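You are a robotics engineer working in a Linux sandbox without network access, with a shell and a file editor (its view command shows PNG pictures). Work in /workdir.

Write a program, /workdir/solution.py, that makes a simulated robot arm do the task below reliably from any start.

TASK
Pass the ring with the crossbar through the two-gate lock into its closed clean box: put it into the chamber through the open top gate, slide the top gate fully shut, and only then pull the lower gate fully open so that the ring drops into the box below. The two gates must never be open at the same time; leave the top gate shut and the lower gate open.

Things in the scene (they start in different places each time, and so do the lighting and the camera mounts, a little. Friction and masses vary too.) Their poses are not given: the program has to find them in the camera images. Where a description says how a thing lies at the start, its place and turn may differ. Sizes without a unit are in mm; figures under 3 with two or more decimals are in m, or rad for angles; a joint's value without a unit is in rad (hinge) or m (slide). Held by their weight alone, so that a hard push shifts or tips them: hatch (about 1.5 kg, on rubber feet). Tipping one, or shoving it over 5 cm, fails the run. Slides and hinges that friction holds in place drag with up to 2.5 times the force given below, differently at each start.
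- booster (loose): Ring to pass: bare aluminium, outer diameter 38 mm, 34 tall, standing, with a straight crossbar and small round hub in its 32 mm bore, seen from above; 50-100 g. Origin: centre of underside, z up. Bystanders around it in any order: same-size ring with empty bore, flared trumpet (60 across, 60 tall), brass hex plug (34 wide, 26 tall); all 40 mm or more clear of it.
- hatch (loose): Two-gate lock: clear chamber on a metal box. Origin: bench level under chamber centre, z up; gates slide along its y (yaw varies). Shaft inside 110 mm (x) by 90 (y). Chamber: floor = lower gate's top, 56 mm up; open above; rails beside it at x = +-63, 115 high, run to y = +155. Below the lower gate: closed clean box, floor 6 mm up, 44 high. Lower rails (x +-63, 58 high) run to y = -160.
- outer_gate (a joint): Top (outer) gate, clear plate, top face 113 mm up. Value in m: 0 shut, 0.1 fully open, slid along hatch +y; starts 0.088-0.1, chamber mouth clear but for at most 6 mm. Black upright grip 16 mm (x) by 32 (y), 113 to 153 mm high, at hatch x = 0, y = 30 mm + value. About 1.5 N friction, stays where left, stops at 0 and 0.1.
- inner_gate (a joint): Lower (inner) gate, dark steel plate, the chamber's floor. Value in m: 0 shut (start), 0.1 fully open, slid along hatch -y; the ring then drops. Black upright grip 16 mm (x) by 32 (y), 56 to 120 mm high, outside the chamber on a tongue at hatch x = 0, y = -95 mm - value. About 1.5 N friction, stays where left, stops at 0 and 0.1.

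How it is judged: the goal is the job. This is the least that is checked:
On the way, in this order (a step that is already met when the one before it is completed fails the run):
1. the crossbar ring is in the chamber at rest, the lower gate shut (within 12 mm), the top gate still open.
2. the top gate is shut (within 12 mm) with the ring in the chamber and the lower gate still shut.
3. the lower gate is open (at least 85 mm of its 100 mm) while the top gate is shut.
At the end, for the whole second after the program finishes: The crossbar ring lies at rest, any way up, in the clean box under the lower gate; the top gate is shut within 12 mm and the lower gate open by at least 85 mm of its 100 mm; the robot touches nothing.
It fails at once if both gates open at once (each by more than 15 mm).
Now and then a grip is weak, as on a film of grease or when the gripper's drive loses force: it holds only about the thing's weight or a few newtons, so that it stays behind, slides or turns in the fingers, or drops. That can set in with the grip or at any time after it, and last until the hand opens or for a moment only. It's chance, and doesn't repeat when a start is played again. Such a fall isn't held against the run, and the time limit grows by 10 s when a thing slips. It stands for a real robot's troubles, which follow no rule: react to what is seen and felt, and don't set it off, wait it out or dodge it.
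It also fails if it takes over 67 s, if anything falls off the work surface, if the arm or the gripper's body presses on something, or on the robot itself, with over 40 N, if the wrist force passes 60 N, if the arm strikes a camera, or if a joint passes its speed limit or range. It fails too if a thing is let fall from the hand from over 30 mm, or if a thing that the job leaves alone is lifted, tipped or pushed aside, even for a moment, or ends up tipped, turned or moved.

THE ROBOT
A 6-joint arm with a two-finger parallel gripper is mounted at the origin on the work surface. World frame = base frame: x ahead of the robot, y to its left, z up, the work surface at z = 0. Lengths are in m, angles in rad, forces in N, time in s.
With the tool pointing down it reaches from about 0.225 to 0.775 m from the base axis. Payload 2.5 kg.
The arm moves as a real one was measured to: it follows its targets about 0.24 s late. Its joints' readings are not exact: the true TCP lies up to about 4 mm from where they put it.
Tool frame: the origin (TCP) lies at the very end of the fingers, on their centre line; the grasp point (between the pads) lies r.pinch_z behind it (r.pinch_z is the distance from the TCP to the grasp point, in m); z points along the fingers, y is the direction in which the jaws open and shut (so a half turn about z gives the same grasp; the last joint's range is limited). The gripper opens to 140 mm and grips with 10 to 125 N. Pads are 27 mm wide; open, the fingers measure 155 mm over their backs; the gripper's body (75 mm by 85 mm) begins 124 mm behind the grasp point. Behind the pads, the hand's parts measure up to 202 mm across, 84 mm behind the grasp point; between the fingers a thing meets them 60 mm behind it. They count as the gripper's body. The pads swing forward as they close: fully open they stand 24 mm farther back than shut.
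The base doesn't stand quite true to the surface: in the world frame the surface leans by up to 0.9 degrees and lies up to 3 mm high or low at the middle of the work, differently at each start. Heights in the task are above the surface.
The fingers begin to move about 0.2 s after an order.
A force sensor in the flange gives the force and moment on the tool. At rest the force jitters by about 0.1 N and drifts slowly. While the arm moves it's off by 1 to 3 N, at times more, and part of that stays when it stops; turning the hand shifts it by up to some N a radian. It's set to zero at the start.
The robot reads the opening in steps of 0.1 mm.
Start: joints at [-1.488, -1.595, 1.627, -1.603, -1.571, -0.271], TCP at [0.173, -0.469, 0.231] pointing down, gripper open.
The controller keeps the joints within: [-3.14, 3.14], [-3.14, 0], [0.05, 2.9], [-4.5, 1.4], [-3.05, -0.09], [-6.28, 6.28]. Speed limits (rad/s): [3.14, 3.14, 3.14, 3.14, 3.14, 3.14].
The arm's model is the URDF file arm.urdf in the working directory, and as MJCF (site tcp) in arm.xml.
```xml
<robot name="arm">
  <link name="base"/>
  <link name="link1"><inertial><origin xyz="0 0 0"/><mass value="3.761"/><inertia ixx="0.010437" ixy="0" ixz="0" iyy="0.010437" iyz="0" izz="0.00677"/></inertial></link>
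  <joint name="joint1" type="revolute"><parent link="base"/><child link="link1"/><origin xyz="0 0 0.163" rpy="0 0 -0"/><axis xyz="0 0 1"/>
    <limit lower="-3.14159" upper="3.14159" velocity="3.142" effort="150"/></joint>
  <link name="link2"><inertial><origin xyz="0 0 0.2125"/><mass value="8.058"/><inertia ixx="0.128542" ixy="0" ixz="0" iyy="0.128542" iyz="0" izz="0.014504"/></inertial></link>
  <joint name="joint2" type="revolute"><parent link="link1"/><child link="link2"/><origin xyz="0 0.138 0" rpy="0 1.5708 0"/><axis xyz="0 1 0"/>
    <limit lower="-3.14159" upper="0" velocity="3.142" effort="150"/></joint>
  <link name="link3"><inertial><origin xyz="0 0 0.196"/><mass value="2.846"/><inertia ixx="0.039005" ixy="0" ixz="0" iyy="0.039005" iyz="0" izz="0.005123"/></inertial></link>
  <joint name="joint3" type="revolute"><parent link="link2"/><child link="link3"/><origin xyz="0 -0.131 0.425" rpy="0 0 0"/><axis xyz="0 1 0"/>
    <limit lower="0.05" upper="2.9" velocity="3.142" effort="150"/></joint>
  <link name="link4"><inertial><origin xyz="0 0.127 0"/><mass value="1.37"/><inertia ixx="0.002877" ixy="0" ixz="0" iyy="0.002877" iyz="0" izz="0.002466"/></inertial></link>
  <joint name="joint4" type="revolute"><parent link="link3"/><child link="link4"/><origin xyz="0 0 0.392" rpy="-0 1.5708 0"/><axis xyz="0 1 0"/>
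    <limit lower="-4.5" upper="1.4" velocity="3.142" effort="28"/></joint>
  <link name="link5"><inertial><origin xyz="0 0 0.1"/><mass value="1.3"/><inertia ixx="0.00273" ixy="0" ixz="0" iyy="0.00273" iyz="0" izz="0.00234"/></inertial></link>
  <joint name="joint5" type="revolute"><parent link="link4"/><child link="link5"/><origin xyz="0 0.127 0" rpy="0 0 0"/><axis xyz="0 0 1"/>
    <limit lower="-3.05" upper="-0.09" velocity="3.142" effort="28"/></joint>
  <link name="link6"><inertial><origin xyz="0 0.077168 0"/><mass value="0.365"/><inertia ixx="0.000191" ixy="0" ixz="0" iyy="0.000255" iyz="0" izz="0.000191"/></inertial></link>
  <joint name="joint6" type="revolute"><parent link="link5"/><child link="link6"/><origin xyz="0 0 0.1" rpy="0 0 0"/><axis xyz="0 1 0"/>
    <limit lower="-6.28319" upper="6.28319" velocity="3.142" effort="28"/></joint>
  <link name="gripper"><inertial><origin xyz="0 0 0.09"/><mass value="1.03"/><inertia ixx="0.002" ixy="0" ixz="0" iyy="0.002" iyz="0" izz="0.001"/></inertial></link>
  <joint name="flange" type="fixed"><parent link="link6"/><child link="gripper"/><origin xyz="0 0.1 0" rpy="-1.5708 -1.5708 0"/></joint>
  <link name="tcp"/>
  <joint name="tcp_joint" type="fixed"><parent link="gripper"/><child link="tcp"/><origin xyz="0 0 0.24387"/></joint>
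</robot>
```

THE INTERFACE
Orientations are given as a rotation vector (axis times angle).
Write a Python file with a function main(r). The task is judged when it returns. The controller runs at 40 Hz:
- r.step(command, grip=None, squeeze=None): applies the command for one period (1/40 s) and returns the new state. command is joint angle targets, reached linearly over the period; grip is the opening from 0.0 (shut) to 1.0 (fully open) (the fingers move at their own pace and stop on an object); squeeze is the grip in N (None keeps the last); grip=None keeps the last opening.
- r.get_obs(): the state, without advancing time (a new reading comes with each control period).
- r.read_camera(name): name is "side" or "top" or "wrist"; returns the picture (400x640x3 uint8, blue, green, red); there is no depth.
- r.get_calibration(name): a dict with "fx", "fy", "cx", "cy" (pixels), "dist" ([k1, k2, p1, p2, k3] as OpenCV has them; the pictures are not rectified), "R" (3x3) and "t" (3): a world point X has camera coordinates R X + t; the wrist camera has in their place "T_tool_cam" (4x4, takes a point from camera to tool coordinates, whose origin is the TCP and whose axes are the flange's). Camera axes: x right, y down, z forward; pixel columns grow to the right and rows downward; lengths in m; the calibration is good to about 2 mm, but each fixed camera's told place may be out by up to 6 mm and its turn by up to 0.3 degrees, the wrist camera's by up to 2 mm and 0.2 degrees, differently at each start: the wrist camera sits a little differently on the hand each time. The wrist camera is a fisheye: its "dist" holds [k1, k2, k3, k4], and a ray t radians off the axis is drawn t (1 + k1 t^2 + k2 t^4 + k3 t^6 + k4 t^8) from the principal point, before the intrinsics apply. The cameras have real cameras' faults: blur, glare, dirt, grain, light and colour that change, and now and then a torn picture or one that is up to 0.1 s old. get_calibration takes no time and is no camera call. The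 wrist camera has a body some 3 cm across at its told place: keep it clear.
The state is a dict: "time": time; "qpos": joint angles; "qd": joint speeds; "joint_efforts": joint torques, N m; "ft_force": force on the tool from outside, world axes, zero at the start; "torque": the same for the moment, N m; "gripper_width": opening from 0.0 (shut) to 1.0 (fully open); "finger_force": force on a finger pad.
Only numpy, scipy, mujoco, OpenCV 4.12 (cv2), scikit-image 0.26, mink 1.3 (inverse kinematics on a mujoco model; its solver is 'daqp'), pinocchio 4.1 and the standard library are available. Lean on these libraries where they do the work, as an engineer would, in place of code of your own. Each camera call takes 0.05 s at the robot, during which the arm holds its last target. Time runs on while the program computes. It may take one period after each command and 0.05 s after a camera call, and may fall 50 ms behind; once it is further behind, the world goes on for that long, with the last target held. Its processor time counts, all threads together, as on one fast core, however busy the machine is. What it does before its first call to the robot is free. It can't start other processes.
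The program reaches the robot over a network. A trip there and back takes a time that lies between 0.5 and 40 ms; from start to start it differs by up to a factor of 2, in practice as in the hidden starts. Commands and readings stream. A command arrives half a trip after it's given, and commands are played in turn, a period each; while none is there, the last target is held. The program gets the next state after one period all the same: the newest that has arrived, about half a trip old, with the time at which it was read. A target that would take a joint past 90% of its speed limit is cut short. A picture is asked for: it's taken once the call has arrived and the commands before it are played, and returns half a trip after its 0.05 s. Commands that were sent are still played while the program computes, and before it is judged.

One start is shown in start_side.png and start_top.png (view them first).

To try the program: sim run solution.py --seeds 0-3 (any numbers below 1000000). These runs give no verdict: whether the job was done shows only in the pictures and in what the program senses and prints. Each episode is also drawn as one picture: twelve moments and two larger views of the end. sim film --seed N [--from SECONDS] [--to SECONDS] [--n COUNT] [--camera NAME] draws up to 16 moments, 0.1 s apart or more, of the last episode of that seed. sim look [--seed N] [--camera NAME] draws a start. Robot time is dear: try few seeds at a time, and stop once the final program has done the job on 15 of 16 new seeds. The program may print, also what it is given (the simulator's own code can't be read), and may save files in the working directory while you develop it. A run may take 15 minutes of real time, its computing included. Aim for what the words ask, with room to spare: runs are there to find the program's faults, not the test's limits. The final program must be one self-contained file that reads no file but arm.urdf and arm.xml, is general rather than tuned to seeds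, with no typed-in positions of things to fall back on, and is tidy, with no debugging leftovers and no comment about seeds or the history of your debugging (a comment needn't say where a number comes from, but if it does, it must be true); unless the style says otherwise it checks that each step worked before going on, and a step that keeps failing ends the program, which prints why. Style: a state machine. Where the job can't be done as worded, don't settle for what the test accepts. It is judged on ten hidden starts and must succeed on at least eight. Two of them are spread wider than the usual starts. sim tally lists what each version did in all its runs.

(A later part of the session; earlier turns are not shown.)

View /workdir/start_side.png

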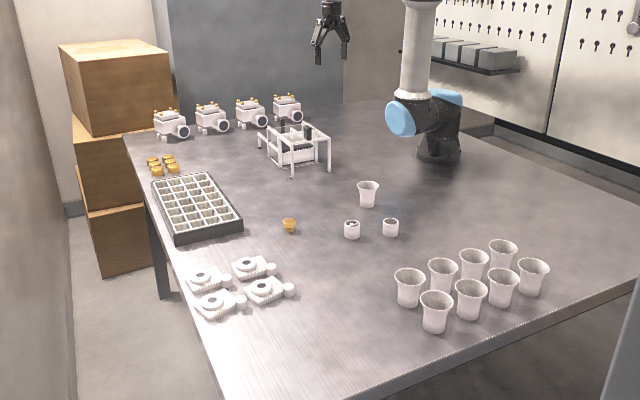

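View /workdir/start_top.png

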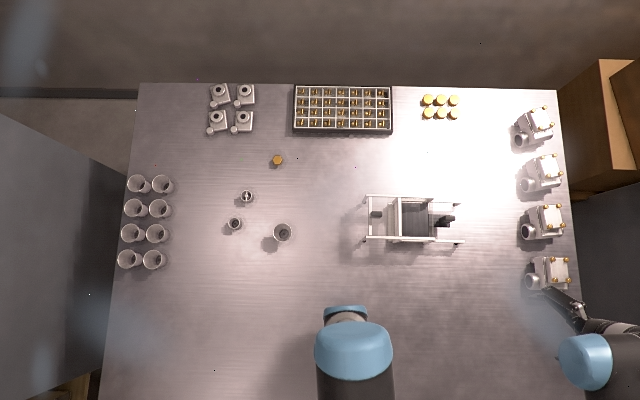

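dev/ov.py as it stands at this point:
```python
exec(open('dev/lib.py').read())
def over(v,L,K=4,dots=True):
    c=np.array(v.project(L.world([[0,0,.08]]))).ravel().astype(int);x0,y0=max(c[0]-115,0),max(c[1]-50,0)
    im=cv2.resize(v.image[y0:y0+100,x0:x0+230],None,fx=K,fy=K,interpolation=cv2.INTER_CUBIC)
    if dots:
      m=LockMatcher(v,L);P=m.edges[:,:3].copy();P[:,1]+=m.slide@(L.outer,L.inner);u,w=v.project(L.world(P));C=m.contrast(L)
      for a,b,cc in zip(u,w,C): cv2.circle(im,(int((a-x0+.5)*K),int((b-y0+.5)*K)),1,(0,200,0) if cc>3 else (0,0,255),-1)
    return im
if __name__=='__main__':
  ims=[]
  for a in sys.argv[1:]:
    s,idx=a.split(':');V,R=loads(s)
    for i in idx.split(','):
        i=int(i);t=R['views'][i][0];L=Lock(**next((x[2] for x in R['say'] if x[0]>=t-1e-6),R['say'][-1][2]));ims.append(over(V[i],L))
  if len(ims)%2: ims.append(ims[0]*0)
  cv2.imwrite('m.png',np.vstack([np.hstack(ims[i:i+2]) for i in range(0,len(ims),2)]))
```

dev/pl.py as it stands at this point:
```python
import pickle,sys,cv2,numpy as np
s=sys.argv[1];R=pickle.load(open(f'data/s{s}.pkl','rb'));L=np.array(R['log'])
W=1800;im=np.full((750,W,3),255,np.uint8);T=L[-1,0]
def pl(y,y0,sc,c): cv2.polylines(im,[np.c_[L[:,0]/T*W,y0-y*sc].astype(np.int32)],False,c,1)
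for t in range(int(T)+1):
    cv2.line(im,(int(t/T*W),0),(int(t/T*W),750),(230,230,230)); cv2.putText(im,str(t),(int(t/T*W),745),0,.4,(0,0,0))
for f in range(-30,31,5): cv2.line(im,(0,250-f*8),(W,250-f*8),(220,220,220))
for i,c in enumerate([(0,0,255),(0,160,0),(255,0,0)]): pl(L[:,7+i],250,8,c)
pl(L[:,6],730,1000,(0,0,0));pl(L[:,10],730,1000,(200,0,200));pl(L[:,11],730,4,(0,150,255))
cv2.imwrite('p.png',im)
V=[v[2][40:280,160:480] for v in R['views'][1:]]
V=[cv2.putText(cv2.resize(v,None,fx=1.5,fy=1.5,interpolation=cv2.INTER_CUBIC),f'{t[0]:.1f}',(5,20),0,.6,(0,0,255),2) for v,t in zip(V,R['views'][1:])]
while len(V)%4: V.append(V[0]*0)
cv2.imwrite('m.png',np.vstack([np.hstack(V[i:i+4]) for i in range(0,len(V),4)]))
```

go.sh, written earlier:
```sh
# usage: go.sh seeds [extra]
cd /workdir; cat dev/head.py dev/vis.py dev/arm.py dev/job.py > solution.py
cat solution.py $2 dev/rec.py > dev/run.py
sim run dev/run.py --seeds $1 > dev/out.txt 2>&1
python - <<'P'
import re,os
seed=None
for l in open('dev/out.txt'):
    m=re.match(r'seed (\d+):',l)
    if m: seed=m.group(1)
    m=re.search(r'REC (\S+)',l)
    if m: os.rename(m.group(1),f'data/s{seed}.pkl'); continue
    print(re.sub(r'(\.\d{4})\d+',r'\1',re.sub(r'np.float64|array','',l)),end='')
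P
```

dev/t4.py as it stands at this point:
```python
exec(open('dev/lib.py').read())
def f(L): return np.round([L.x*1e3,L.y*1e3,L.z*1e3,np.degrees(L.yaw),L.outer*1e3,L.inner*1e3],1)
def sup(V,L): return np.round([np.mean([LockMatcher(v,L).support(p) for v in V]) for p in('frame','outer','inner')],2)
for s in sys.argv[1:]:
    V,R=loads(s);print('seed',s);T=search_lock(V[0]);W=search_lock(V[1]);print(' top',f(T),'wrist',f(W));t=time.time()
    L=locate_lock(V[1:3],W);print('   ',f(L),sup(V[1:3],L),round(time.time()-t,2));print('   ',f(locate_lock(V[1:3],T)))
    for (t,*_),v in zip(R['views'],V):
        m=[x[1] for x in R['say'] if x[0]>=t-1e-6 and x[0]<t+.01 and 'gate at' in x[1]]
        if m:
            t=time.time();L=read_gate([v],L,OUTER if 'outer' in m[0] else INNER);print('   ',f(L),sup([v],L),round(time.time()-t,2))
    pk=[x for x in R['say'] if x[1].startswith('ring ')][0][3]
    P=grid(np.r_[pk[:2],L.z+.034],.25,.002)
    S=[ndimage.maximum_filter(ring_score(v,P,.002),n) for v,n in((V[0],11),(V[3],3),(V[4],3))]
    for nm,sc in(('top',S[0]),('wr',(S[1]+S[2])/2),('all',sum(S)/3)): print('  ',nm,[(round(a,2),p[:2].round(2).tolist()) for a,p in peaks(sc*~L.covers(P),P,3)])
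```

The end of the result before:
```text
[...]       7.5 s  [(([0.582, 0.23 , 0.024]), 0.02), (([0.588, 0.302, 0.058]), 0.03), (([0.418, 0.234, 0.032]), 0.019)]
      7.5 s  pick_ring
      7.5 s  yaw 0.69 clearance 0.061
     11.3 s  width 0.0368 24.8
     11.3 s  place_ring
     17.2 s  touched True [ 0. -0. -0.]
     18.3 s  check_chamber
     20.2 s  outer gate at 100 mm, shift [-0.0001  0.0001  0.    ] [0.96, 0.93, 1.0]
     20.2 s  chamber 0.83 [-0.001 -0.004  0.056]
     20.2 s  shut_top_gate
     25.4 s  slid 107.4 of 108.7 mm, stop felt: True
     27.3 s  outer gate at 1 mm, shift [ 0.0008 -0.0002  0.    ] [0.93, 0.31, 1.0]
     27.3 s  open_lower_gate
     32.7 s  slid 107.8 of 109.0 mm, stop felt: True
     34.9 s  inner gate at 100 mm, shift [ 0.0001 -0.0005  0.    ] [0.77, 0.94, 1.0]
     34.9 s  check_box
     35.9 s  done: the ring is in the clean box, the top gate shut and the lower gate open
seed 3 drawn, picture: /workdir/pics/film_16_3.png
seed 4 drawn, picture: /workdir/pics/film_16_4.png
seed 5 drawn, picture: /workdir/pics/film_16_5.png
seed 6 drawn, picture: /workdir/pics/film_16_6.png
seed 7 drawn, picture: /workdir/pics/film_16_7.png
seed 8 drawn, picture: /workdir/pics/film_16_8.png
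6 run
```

```bash
cd /workdir; python dev/ov.py 8:6,8 4:8 5:8 6:8 7:8 2:8 3:6; python - <<'E'
import pickle,numpy as np
np.set_printoptions(precision=4,suppress=True,linewidth=200)
L=np.array(pickle.load(open('data/s3.pkl','rb'))['log'])
print(L[(L[:,0]>10.7)&(L[:,0]<11.5)][:,[0,6,7,8,9,10,11]])
E
cp m.png m2.png; python dev/pl.py 8
```

View /workdir/m2.png

View /workdir/p.png

```text
[[10.7083  0.0103 -2.5866 -1.0707  0.091   0.064   0.    ]
 [10.7333  0.0103 -2.4547 -1.1107 -0.2767  0.064   0.    ]
 [10.7583  0.0103 -2.6567 -1.0308 -0.1856  0.064   0.    ]
 [10.7833  0.0103 -2.6021 -1.0616 -0.1571  0.064   0.    ]
 [10.8083  0.0103 -2.6444 -1.0324 -0.0181  0.064   0.    ]
 [10.8333  0.0103 -2.5493 -0.9443 -0.1274  0.0617  0.    ]
 [10.8583  0.0103 -2.4291 -1.0555 -0.3142  0.0561  0.    ]
 [10.8833  0.0103 -2.5318 -1.1781 -0.2099  0.05    0.    ]
 [10.9083  0.0103 -2.4109 -1.1403 -0.0849  0.0438  0.    ]
 [10.9333  0.0103 -1.5652 -3.9272 10.8048  0.0377 14.4817]
 [10.9583  0.0105 -2.665  -0.6884  2.1164  0.0371 24.6702]
 [10.9833  0.0105 -2.5477 -1.1206  2.1675  0.0371 24.6979]
 [11.0083  0.0105 -2.4698 -0.8989  2.3866  0.0371 24.7047]
 [11.0333  0.0105 -2.6799 -1.0089  2.4972  0.0371 24.7058]
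 [11.0583  0.0105 -2.769  -1.0337  2.473   0.0371 24.7058]
 [11.0833  0.0105 -2.4071 -0.9875  2.2809  0.0371 24.7053]
 [11.1083  0.0105 -2.6357 -1.1305  2.4812  0.0371 24.7057]
 [11.1333  0.0105 -2.0708 -0.8686  0.4776  0.0366 22.3689]
 [11.1583  0.0106 -2.3793 -0.9238 -1.6691  0.0353 23.5758]
 [11.1833  0.011  -2.2337 -0.4602 -2.2399  0.0353 23.5715]
 [11.2083  0.0118 -2.2279 -0.8088 -2.1509  0.0358 12.643 ]
 [11.2333  0.0134 -2.9019 -1.1188 -1.977   0.0362  5.3424]
 [11.2583  0.0156 -2.5611 -0.9846 -2.7129  0.0363  2.4511]
 [11.2833  0.0186 -2.8011 -1.2402 -2.9398  0.0363  1.69  ]
 [11.3083  0.0222 -2.2364 -0.9607 -2.9798  0.0365  0.5911]
 [11.3333  0.0266 -3.0973 -0.9144 -2.0165  0.0365  0.318 ]
 [11.3583  0.0317 -2.7206 -0.6584 -1.3087  0.0364  0.4211]
 [11.3833  0.0375 -2.2073 -0.746  -1.2959  0.0334  0.    ]
 [11.4083  0.0438 -2.2078 -0.396  -2.1901  0.0243  0.    ]
 [11.4333  0.0507 -2.4413 -0.771  -1.1482  0.0142  0.    ]
 [11.4583  0.0581 -3.9034 -1.4694 -1.546   0.0043  0.    ]
 [11.4833  0.0655 -3.9752 -0.818   1.1526  0.0007  0.    ]]
Traceback (most recent call last):
  File "/workdir/dev/ov.py", line 14, in <module>
    i=int(i);t=R['views'][i][0];L=Lock(**next((x[2] for x in R['say'] if x[0]>=t-1e-6),R['say'][-1][2]));ims.append(over(V[i],L))
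                                                                                                                    ~~~~^^^^^^^^
  File "/workdir/dev/ov.py", line 6, in over
    m=LockMatcher(v,L);P=m.edges[:,:3].copy();P[:,1]+=m.slide@(L.outer,L.inner);u,w=v.project(L.world(P));C=m.contrast(L)
                                                                                                            ~~~~~~~~~~^^^
TypeError: LockMatcher.contrast() missing 1 required positional argument: 'gap'
```

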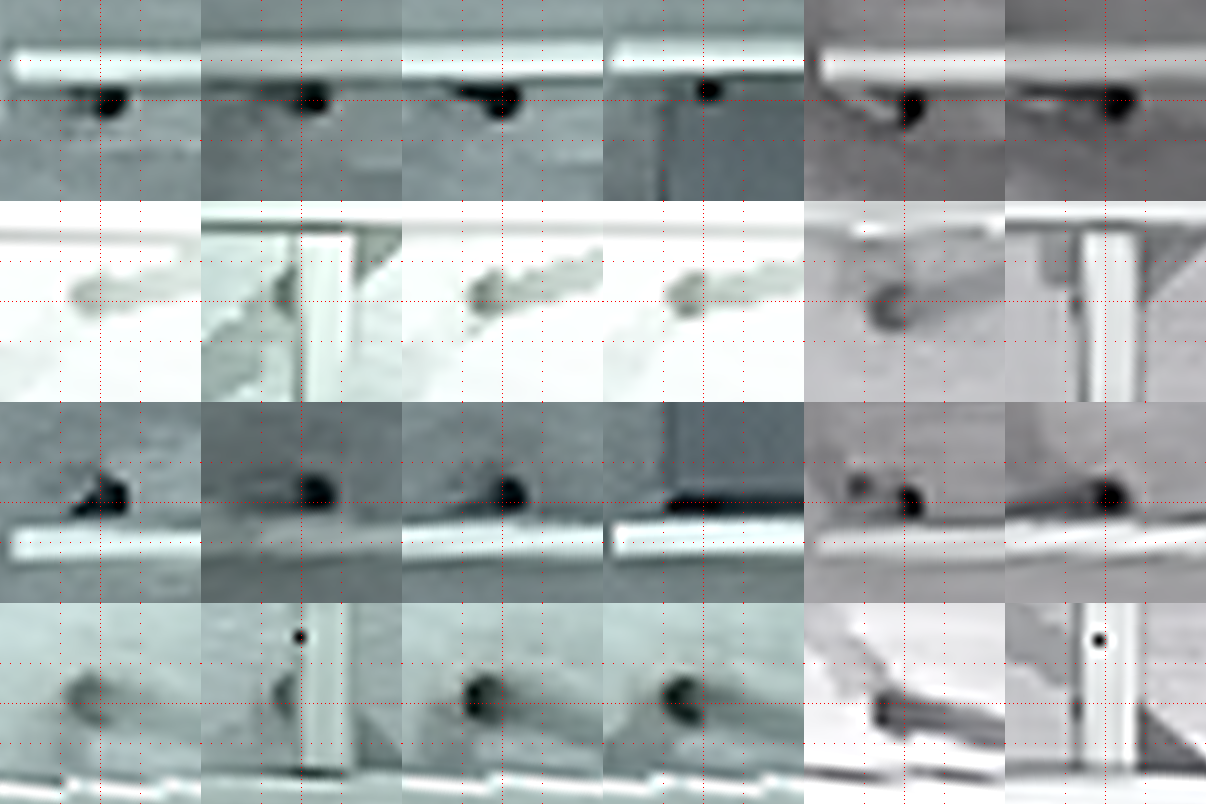

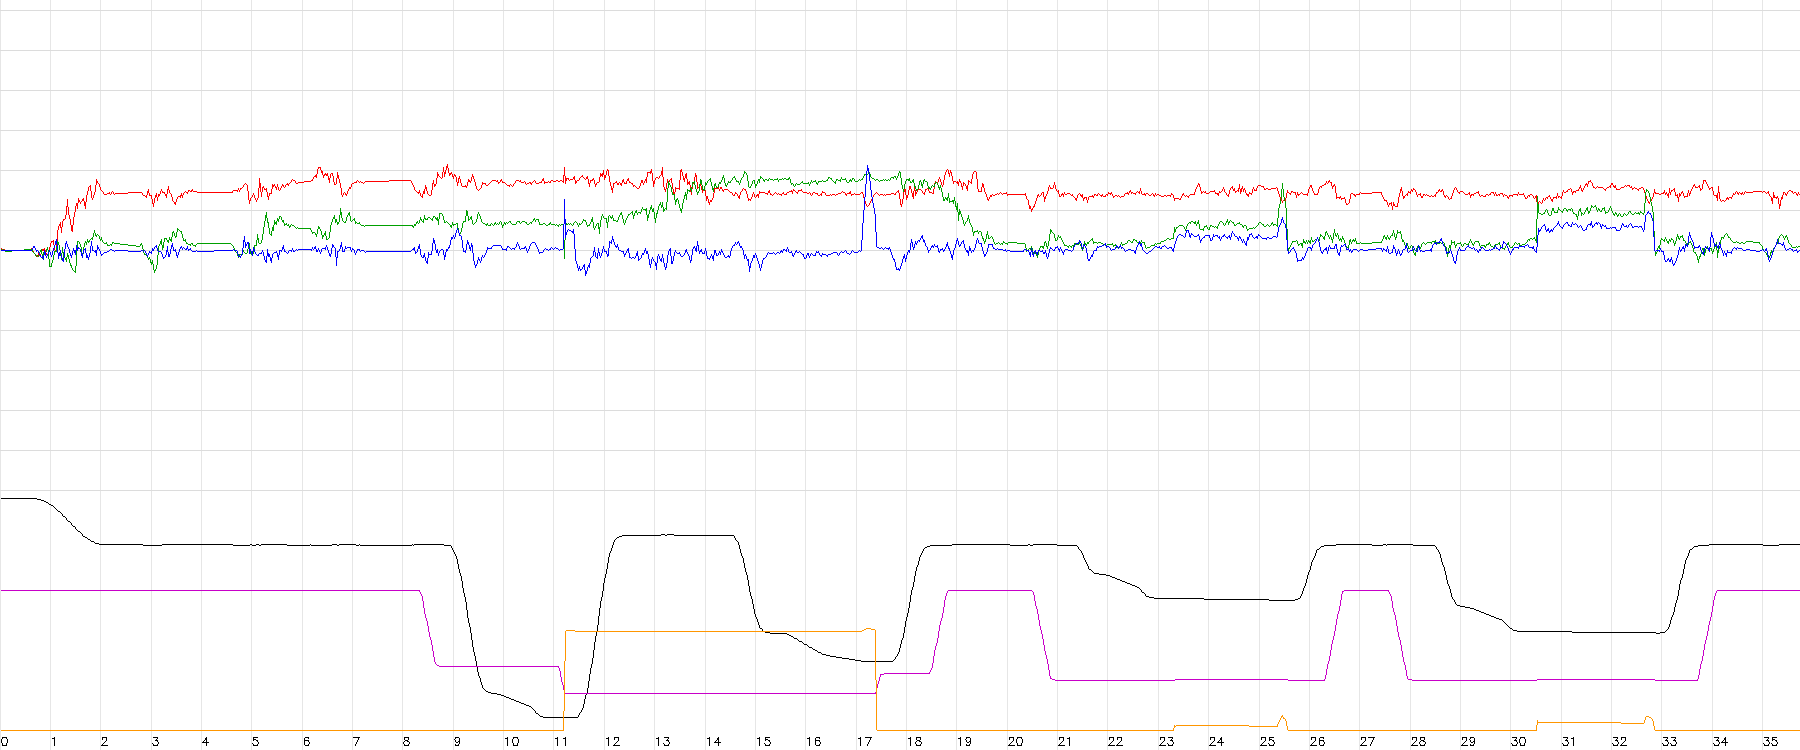

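```bash
cd /workdir; sed -i 's/C=m.contrast(L)/C=m.contrast(L,.002)/; s/P\[:,1\]+=m.slide@(L.outer,L.inner);//' dev/ov.py; python dev/ov.py 8:6,8 4:8 5:8 6:8 7:8 2:8 1:8; cp m.png m2.png
cat > dev/drop.py <<'E'

# test harness: lets go of the ring part-way through the carry
import os
_rng=np.random.default_rng(int.from_bytes(os.urandom(4),'little'))
_W=Job.watch_ring; _st={'t0':None,'left':DROPS,'at':None}
def _watch(s):
    a=s.arm;t=a.state['time']
    if _st['left']:
        if _st['t0'] is None: _st['t0']=t;_st['at']=_rng.uniform(*WHEN);print('   [harness drop after %.2f s]'%_st['at'])
        d=t-_st['t0']-_st['at']
        if d>0: a.grip=0.041/0.14
        if d>0.25: a.grip=0;_st['left']-=1;_st['t0']=None;_st['hold']=t+1.0
    _W(s)
Job.watch_ring=_watch
E
(echo "DROPS=1;WHEN=(0.3,2.6)"; cat dev/drop.py) > dev/drop1.py; bash dev/go.sh 10-15 dev/drop1.py | grep -E "^seed.*:|harness|slipped|peaks|Lock|ring 0|Error"
```

View /workdir/m2.png

```text
seed 10: ran (18.13 s, 1.75 s of it while the program computed)
  peaks (forces smoothed over 0.04 s; joint_speed as a share of its limit): {'wrist_N': 3.67, 'joint_speed': 0.56}
      4.0 s  Lock(x=(0.4839), y=(-0.1970), z=(-0.0021), yaw=(-0.2131), outer=(0.0955), inner=0.0) [0.97 0.98 0.99]
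      7.1 s  ring 0.78 [ 0.6325      0.176      -0.0051] other (0.5003, ([ 0.2755    , -0.556     , -0.0021]))
       [harness drop after 1.79 s]
     13.3 s  place_ring failed: the ring slipped out of the fingers [ 0.5044 -0.1483  0.1950]
seed 11: ran (24.64 s, 2.6 s of it while the program computed)
  peaks (forces smoothed over 0.04 s; joint_speed as a share of its limit): {'wrist_N': 3.55, 'joint_speed': 0.56}
      4.2 s  Lock(x=(0.7534), y=(0.0210), z=(0.0005), yaw=(-3.1422), outer=(0.1011), inner=0.0) [0.16 0.46 0.32]
      8.0 s  Lock(x=(0.7489), y=(0.0961), z=(-0.0029), yaw=(-1.5317), outer=(0.0903), inner=0.0) [ 0.13  0.3  -0.02]
     11.8 s  Lock(x=(0.4972), y=(-0.1649), z=(-0.0056), yaw=(-0.2859), outer=(0.0930), inner=0.0) [0.6  0.65 0.61]
     15.3 s  ring 0.68 [ 0.5355      0.412      -0.0146] other (0.5579, ([ 0.7855    , -0.008     , -0.0056]))
       [harness drop after 0.79 s]
     20.6 s  place_ring failed: the ring slipped out of the fingers [0.5332 0.3777 0.1949]
seed 12: ran (17.95 s, 1.87 s of it while the program computed)
  peaks (forces smoothed over 0.04 s; joint_speed as a share of its limit): {'wrist_N': 4.38, 'joint_speed': 0.56}
      4.3 s  Lock(x=(0.5406), y=(-0.0831), z=(0.0019), yaw=(-0.1913), outer=(0.0934), inner=0.0) [0.9  0.98 1.  ]
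      7.4 s  ring 0.75 [ 0.5445      0.234      -0.0040] other (0.5133, ([ 0.7855    , -0.096     ,  0.0019]))
       [harness drop after 1.18 s]
     13.1 s  place_ring failed: the ring slipped out of the fingers [0.5423  0.0433 0.1950]
seed 13: ran (30.37 s, 3.75 s of it while the program computed)
  peaks (forces smoothed over 0.04 s; joint_speed as a share of its limit): {'wrist_N': 1.73, 'joint_speed': 0.53}
      4.6 s  Lock(x=(0.7848), y=(0.0162), z=(0.0021), yaw=(-3.0807), outer=(0.0933), inner=0.0) [0.09 0.3  0.43]
      7.8 s  Lock(x=(0.5717), y=(-0.0232), z=(-0.0019), yaw=(-0.1457), outer=(0.0925), inner=0.0) [0.62 0.95 0.68]
     12.0 s  ring 0.25 [ 0.3335    -0.598     -0.0109] other (0.4576, ([ 0.7815   , -0.062    , -0.0019]))
     18.1 s  ring 0.36 [0.3855    0.656     0.0070] other (0.5407, ([ 0.2735   , -0.542    , -0.0019]))
     23.9 s  ring 0.26 [ 0.2655    -0.557     -0.0109] other (0.5232, ([ 0.7815   , -0.06     , -0.0019]))
     28.4 s  ring 0.37 [ 0.7705    -0.063     -0.0079] other (0.4217, ([ 0.4635   , -0.234    , -0.0019]))
seed 14: ran (16.62 s, 1.62 s of it while the program computed)
  peaks (forces smoothed over 0.04 s; joint_speed as a share of its limit): {'wrist_N': 4.27, 'joint_speed': 0.34}
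      4.0 s  Lock(x=(0.5197), y=(-0.0622), z=(-0.0008), yaw=(0.2183), outer=(0.0979), inner=0.0) [0.74 0.89 0.99]
      7.4 s  ring 0.81 [ 0.4915      0.451      -0.0068] other (0.5197, ([ 0.7655    ,  0.062     , -0.0008]))
       [harness drop after 0.58 s]
     12.6 s  place_ring failed: the ring slipped out of the fingers [0.4922 0.4372 0.1947]
seed 15: ran (19.37 s, 1.5 s of it while the program computed)
  peaks (forces smoothed over 0.04 s; joint_speed as a share of its limit): {'wrist_N': 3.18, 'joint_speed': 0.54}
      4.4 s  Lock(x=(0.4899), y=(-0.0347), z=(-0.0047), yaw=(-0.2734), outer=(0.0957), inner=0.0) [0.82 0.94 0.98]
      7.5 s  ring 0.81 [ 0.6075      0.273      -0.0017] other (0.5172, ([ 0.3555    , -0.07      , -0.0047]))
       [harness drop after 2.55 s]
     14.2 s  place_ring failed: the ring slipped out of the fingers [ 0.4888 -0.0385   0.0946]
seed 10 drawn, picture: /workdir/pics/film_22_10.png
seed 11 drawn, picture: /workdir/pics/film_22_11.png
seed 12 drawn, picture: /workdir/pics/film_22_12.png
seed 13 drawn, picture: /workdir/pics/film_22_13.png
seed 14 drawn, picture: /workdir/pics/film_22_14.png
seed 15 drawn, picture: /workdir/pics/film_22_15.png
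```

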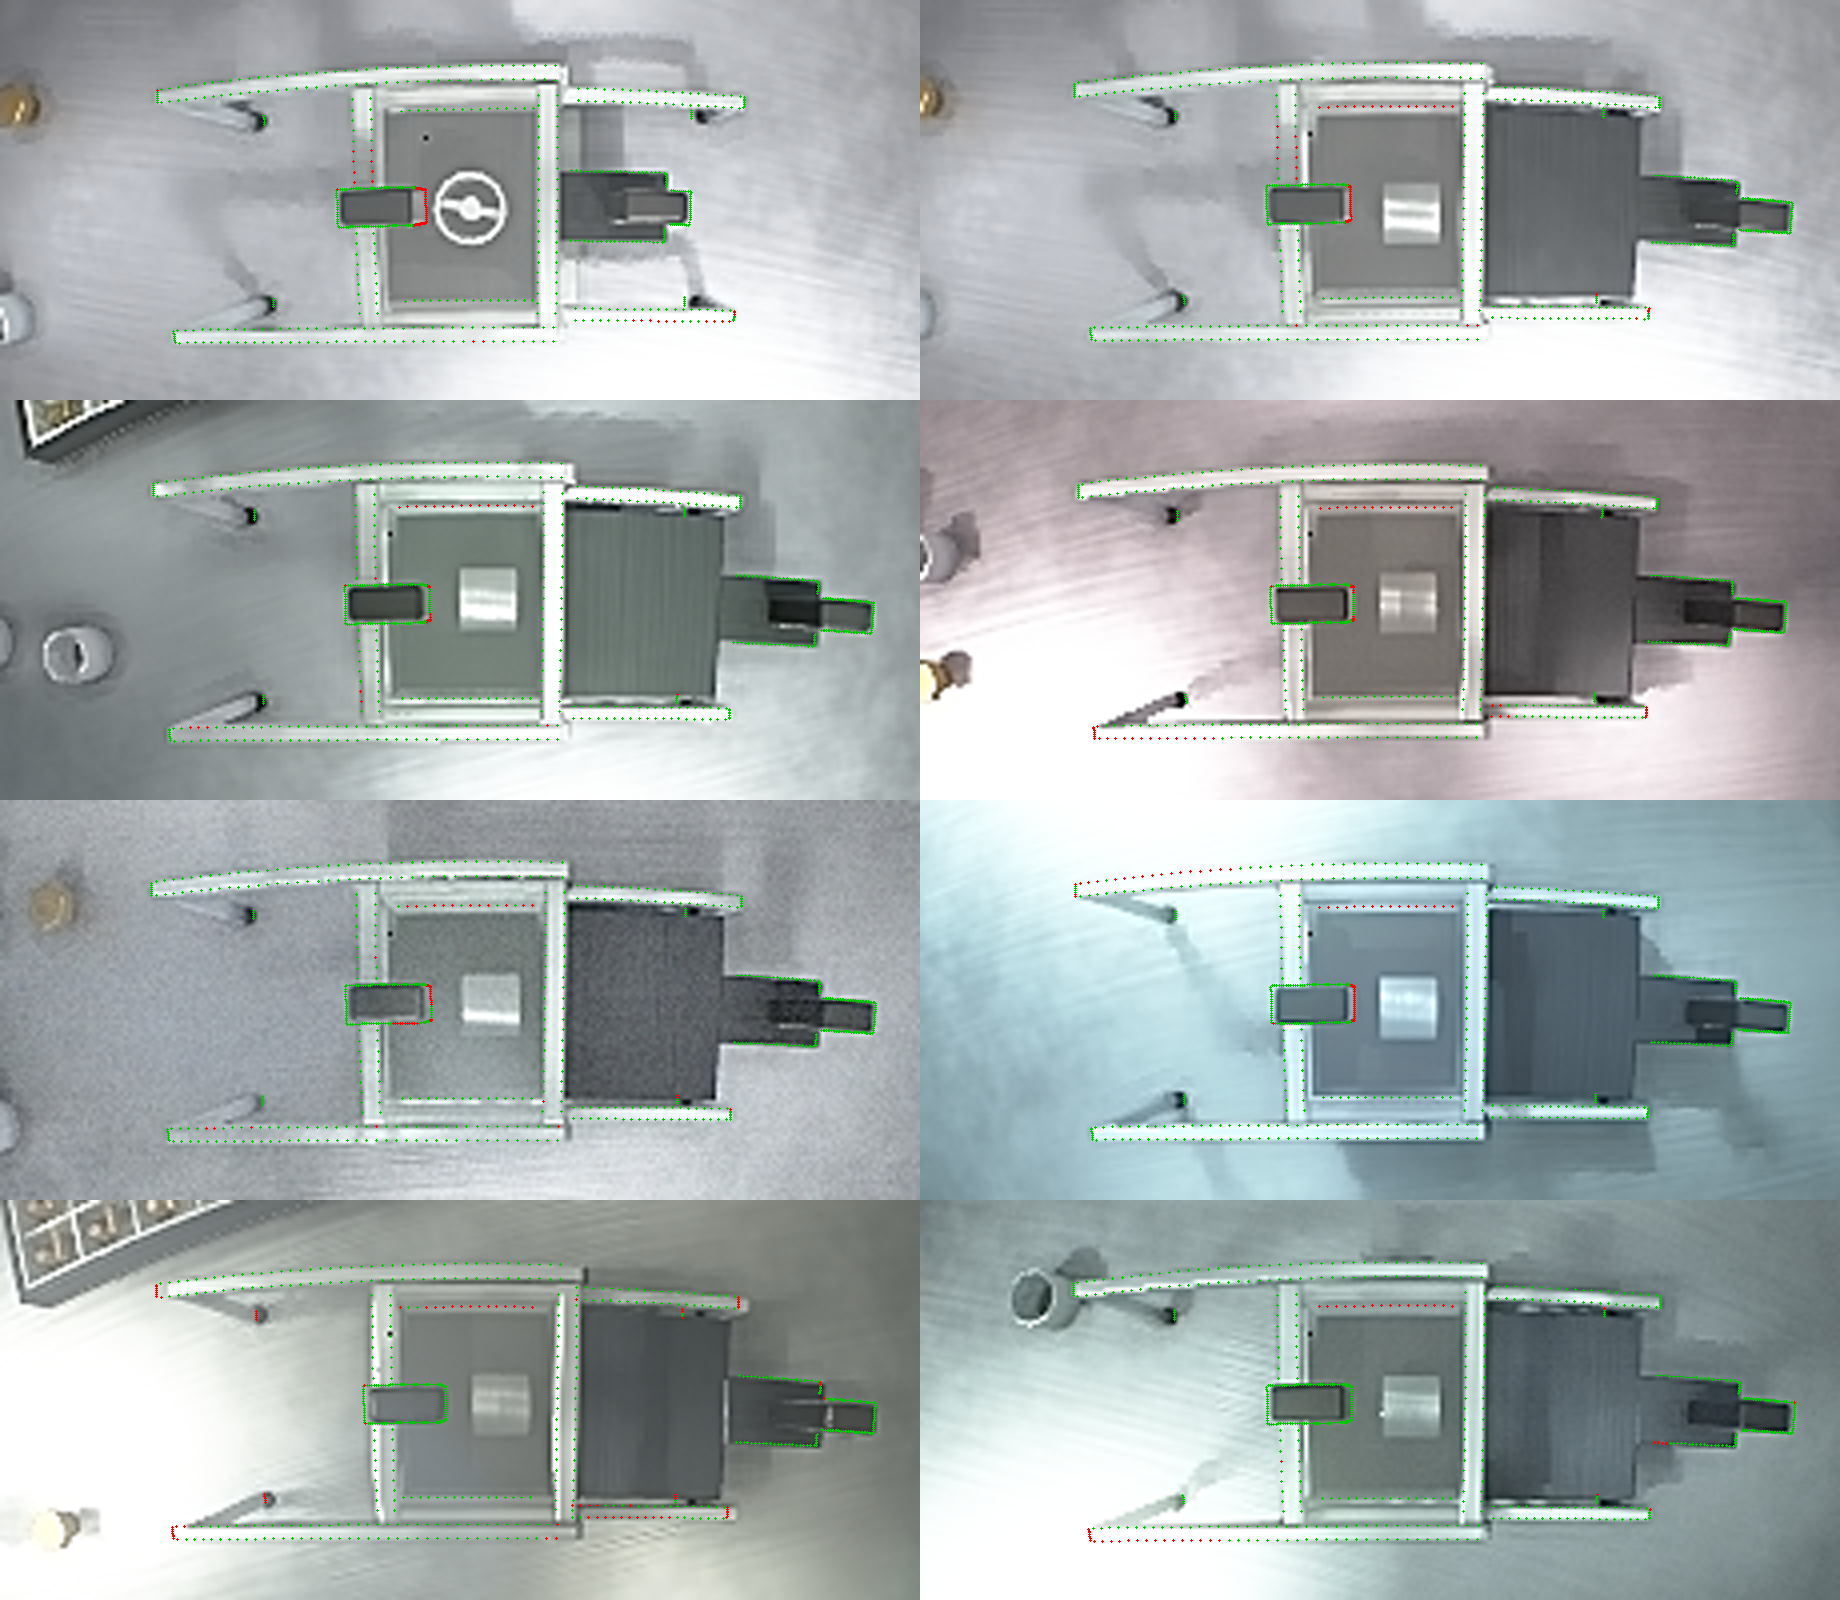

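```bash
cd /workdir; cat > dev/t5.py <<'E'
exec(open('dev/lib.py').read())
A=loads(11)[0];B=loads(13)[0]
cv2.imwrite('m.png',np.vstack([np.hstack([A[0].image,A[1].image,A[5].image]),np.hstack([B[0].image,B[1].image,B[4].image]),np.hstack([A[7].image,B[5].image,B[7].image])]))
for V in A,B:
    for i in (0,1,3): print(search_lock(V[i]))
r=[]
for s in (3,10,11,12,14,15):
    V,R=loads(s);r.append(np.hstack([cv2.resize(v.image[60:260,160:480],None,fx=1.5,fy=1.5) for v in V[-3:-1]]))
cv2.imwrite('m2.png',np.vstack([np.hstack(r[i:i+2]) for i in (0,2,4)]))
E
python dev/t5.py | sed 's/np.float64//g'
```

View /workdir/m.png

View /workdir/m2.png

```text
Lock(x=(0.49150000000000005), y=(-0.168), z=(0.0), yaw=(-0.2617993877991494), outer=0.094, inner=0.0)
Lock(x=(0.7515000000000001), y=(0.028), z=(0.0), yaw=(-3.141592653589793), outer=0.094, inner=0.0)
Lock(x=(0.7395), y=(0.096), z=(0.0), yaw=(-1.5707963267948966), outer=0.094, inner=0.0)
Lock(x=(0.5795), y=(-0.02), z=(0.0), yaw=(-0.15707963267948966), outer=0.094, inner=0.0)
Lock(x=(0.7915000000000001), y=(0.012), z=(0.0), yaw=(-3.141592653589793), outer=0.094, inner=0.0)
Lock(x=(0.5715), y=(-0.024), z=(0.0), yaw=(-0.15707963267948966), outer=0.094, inner=0.0)
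```

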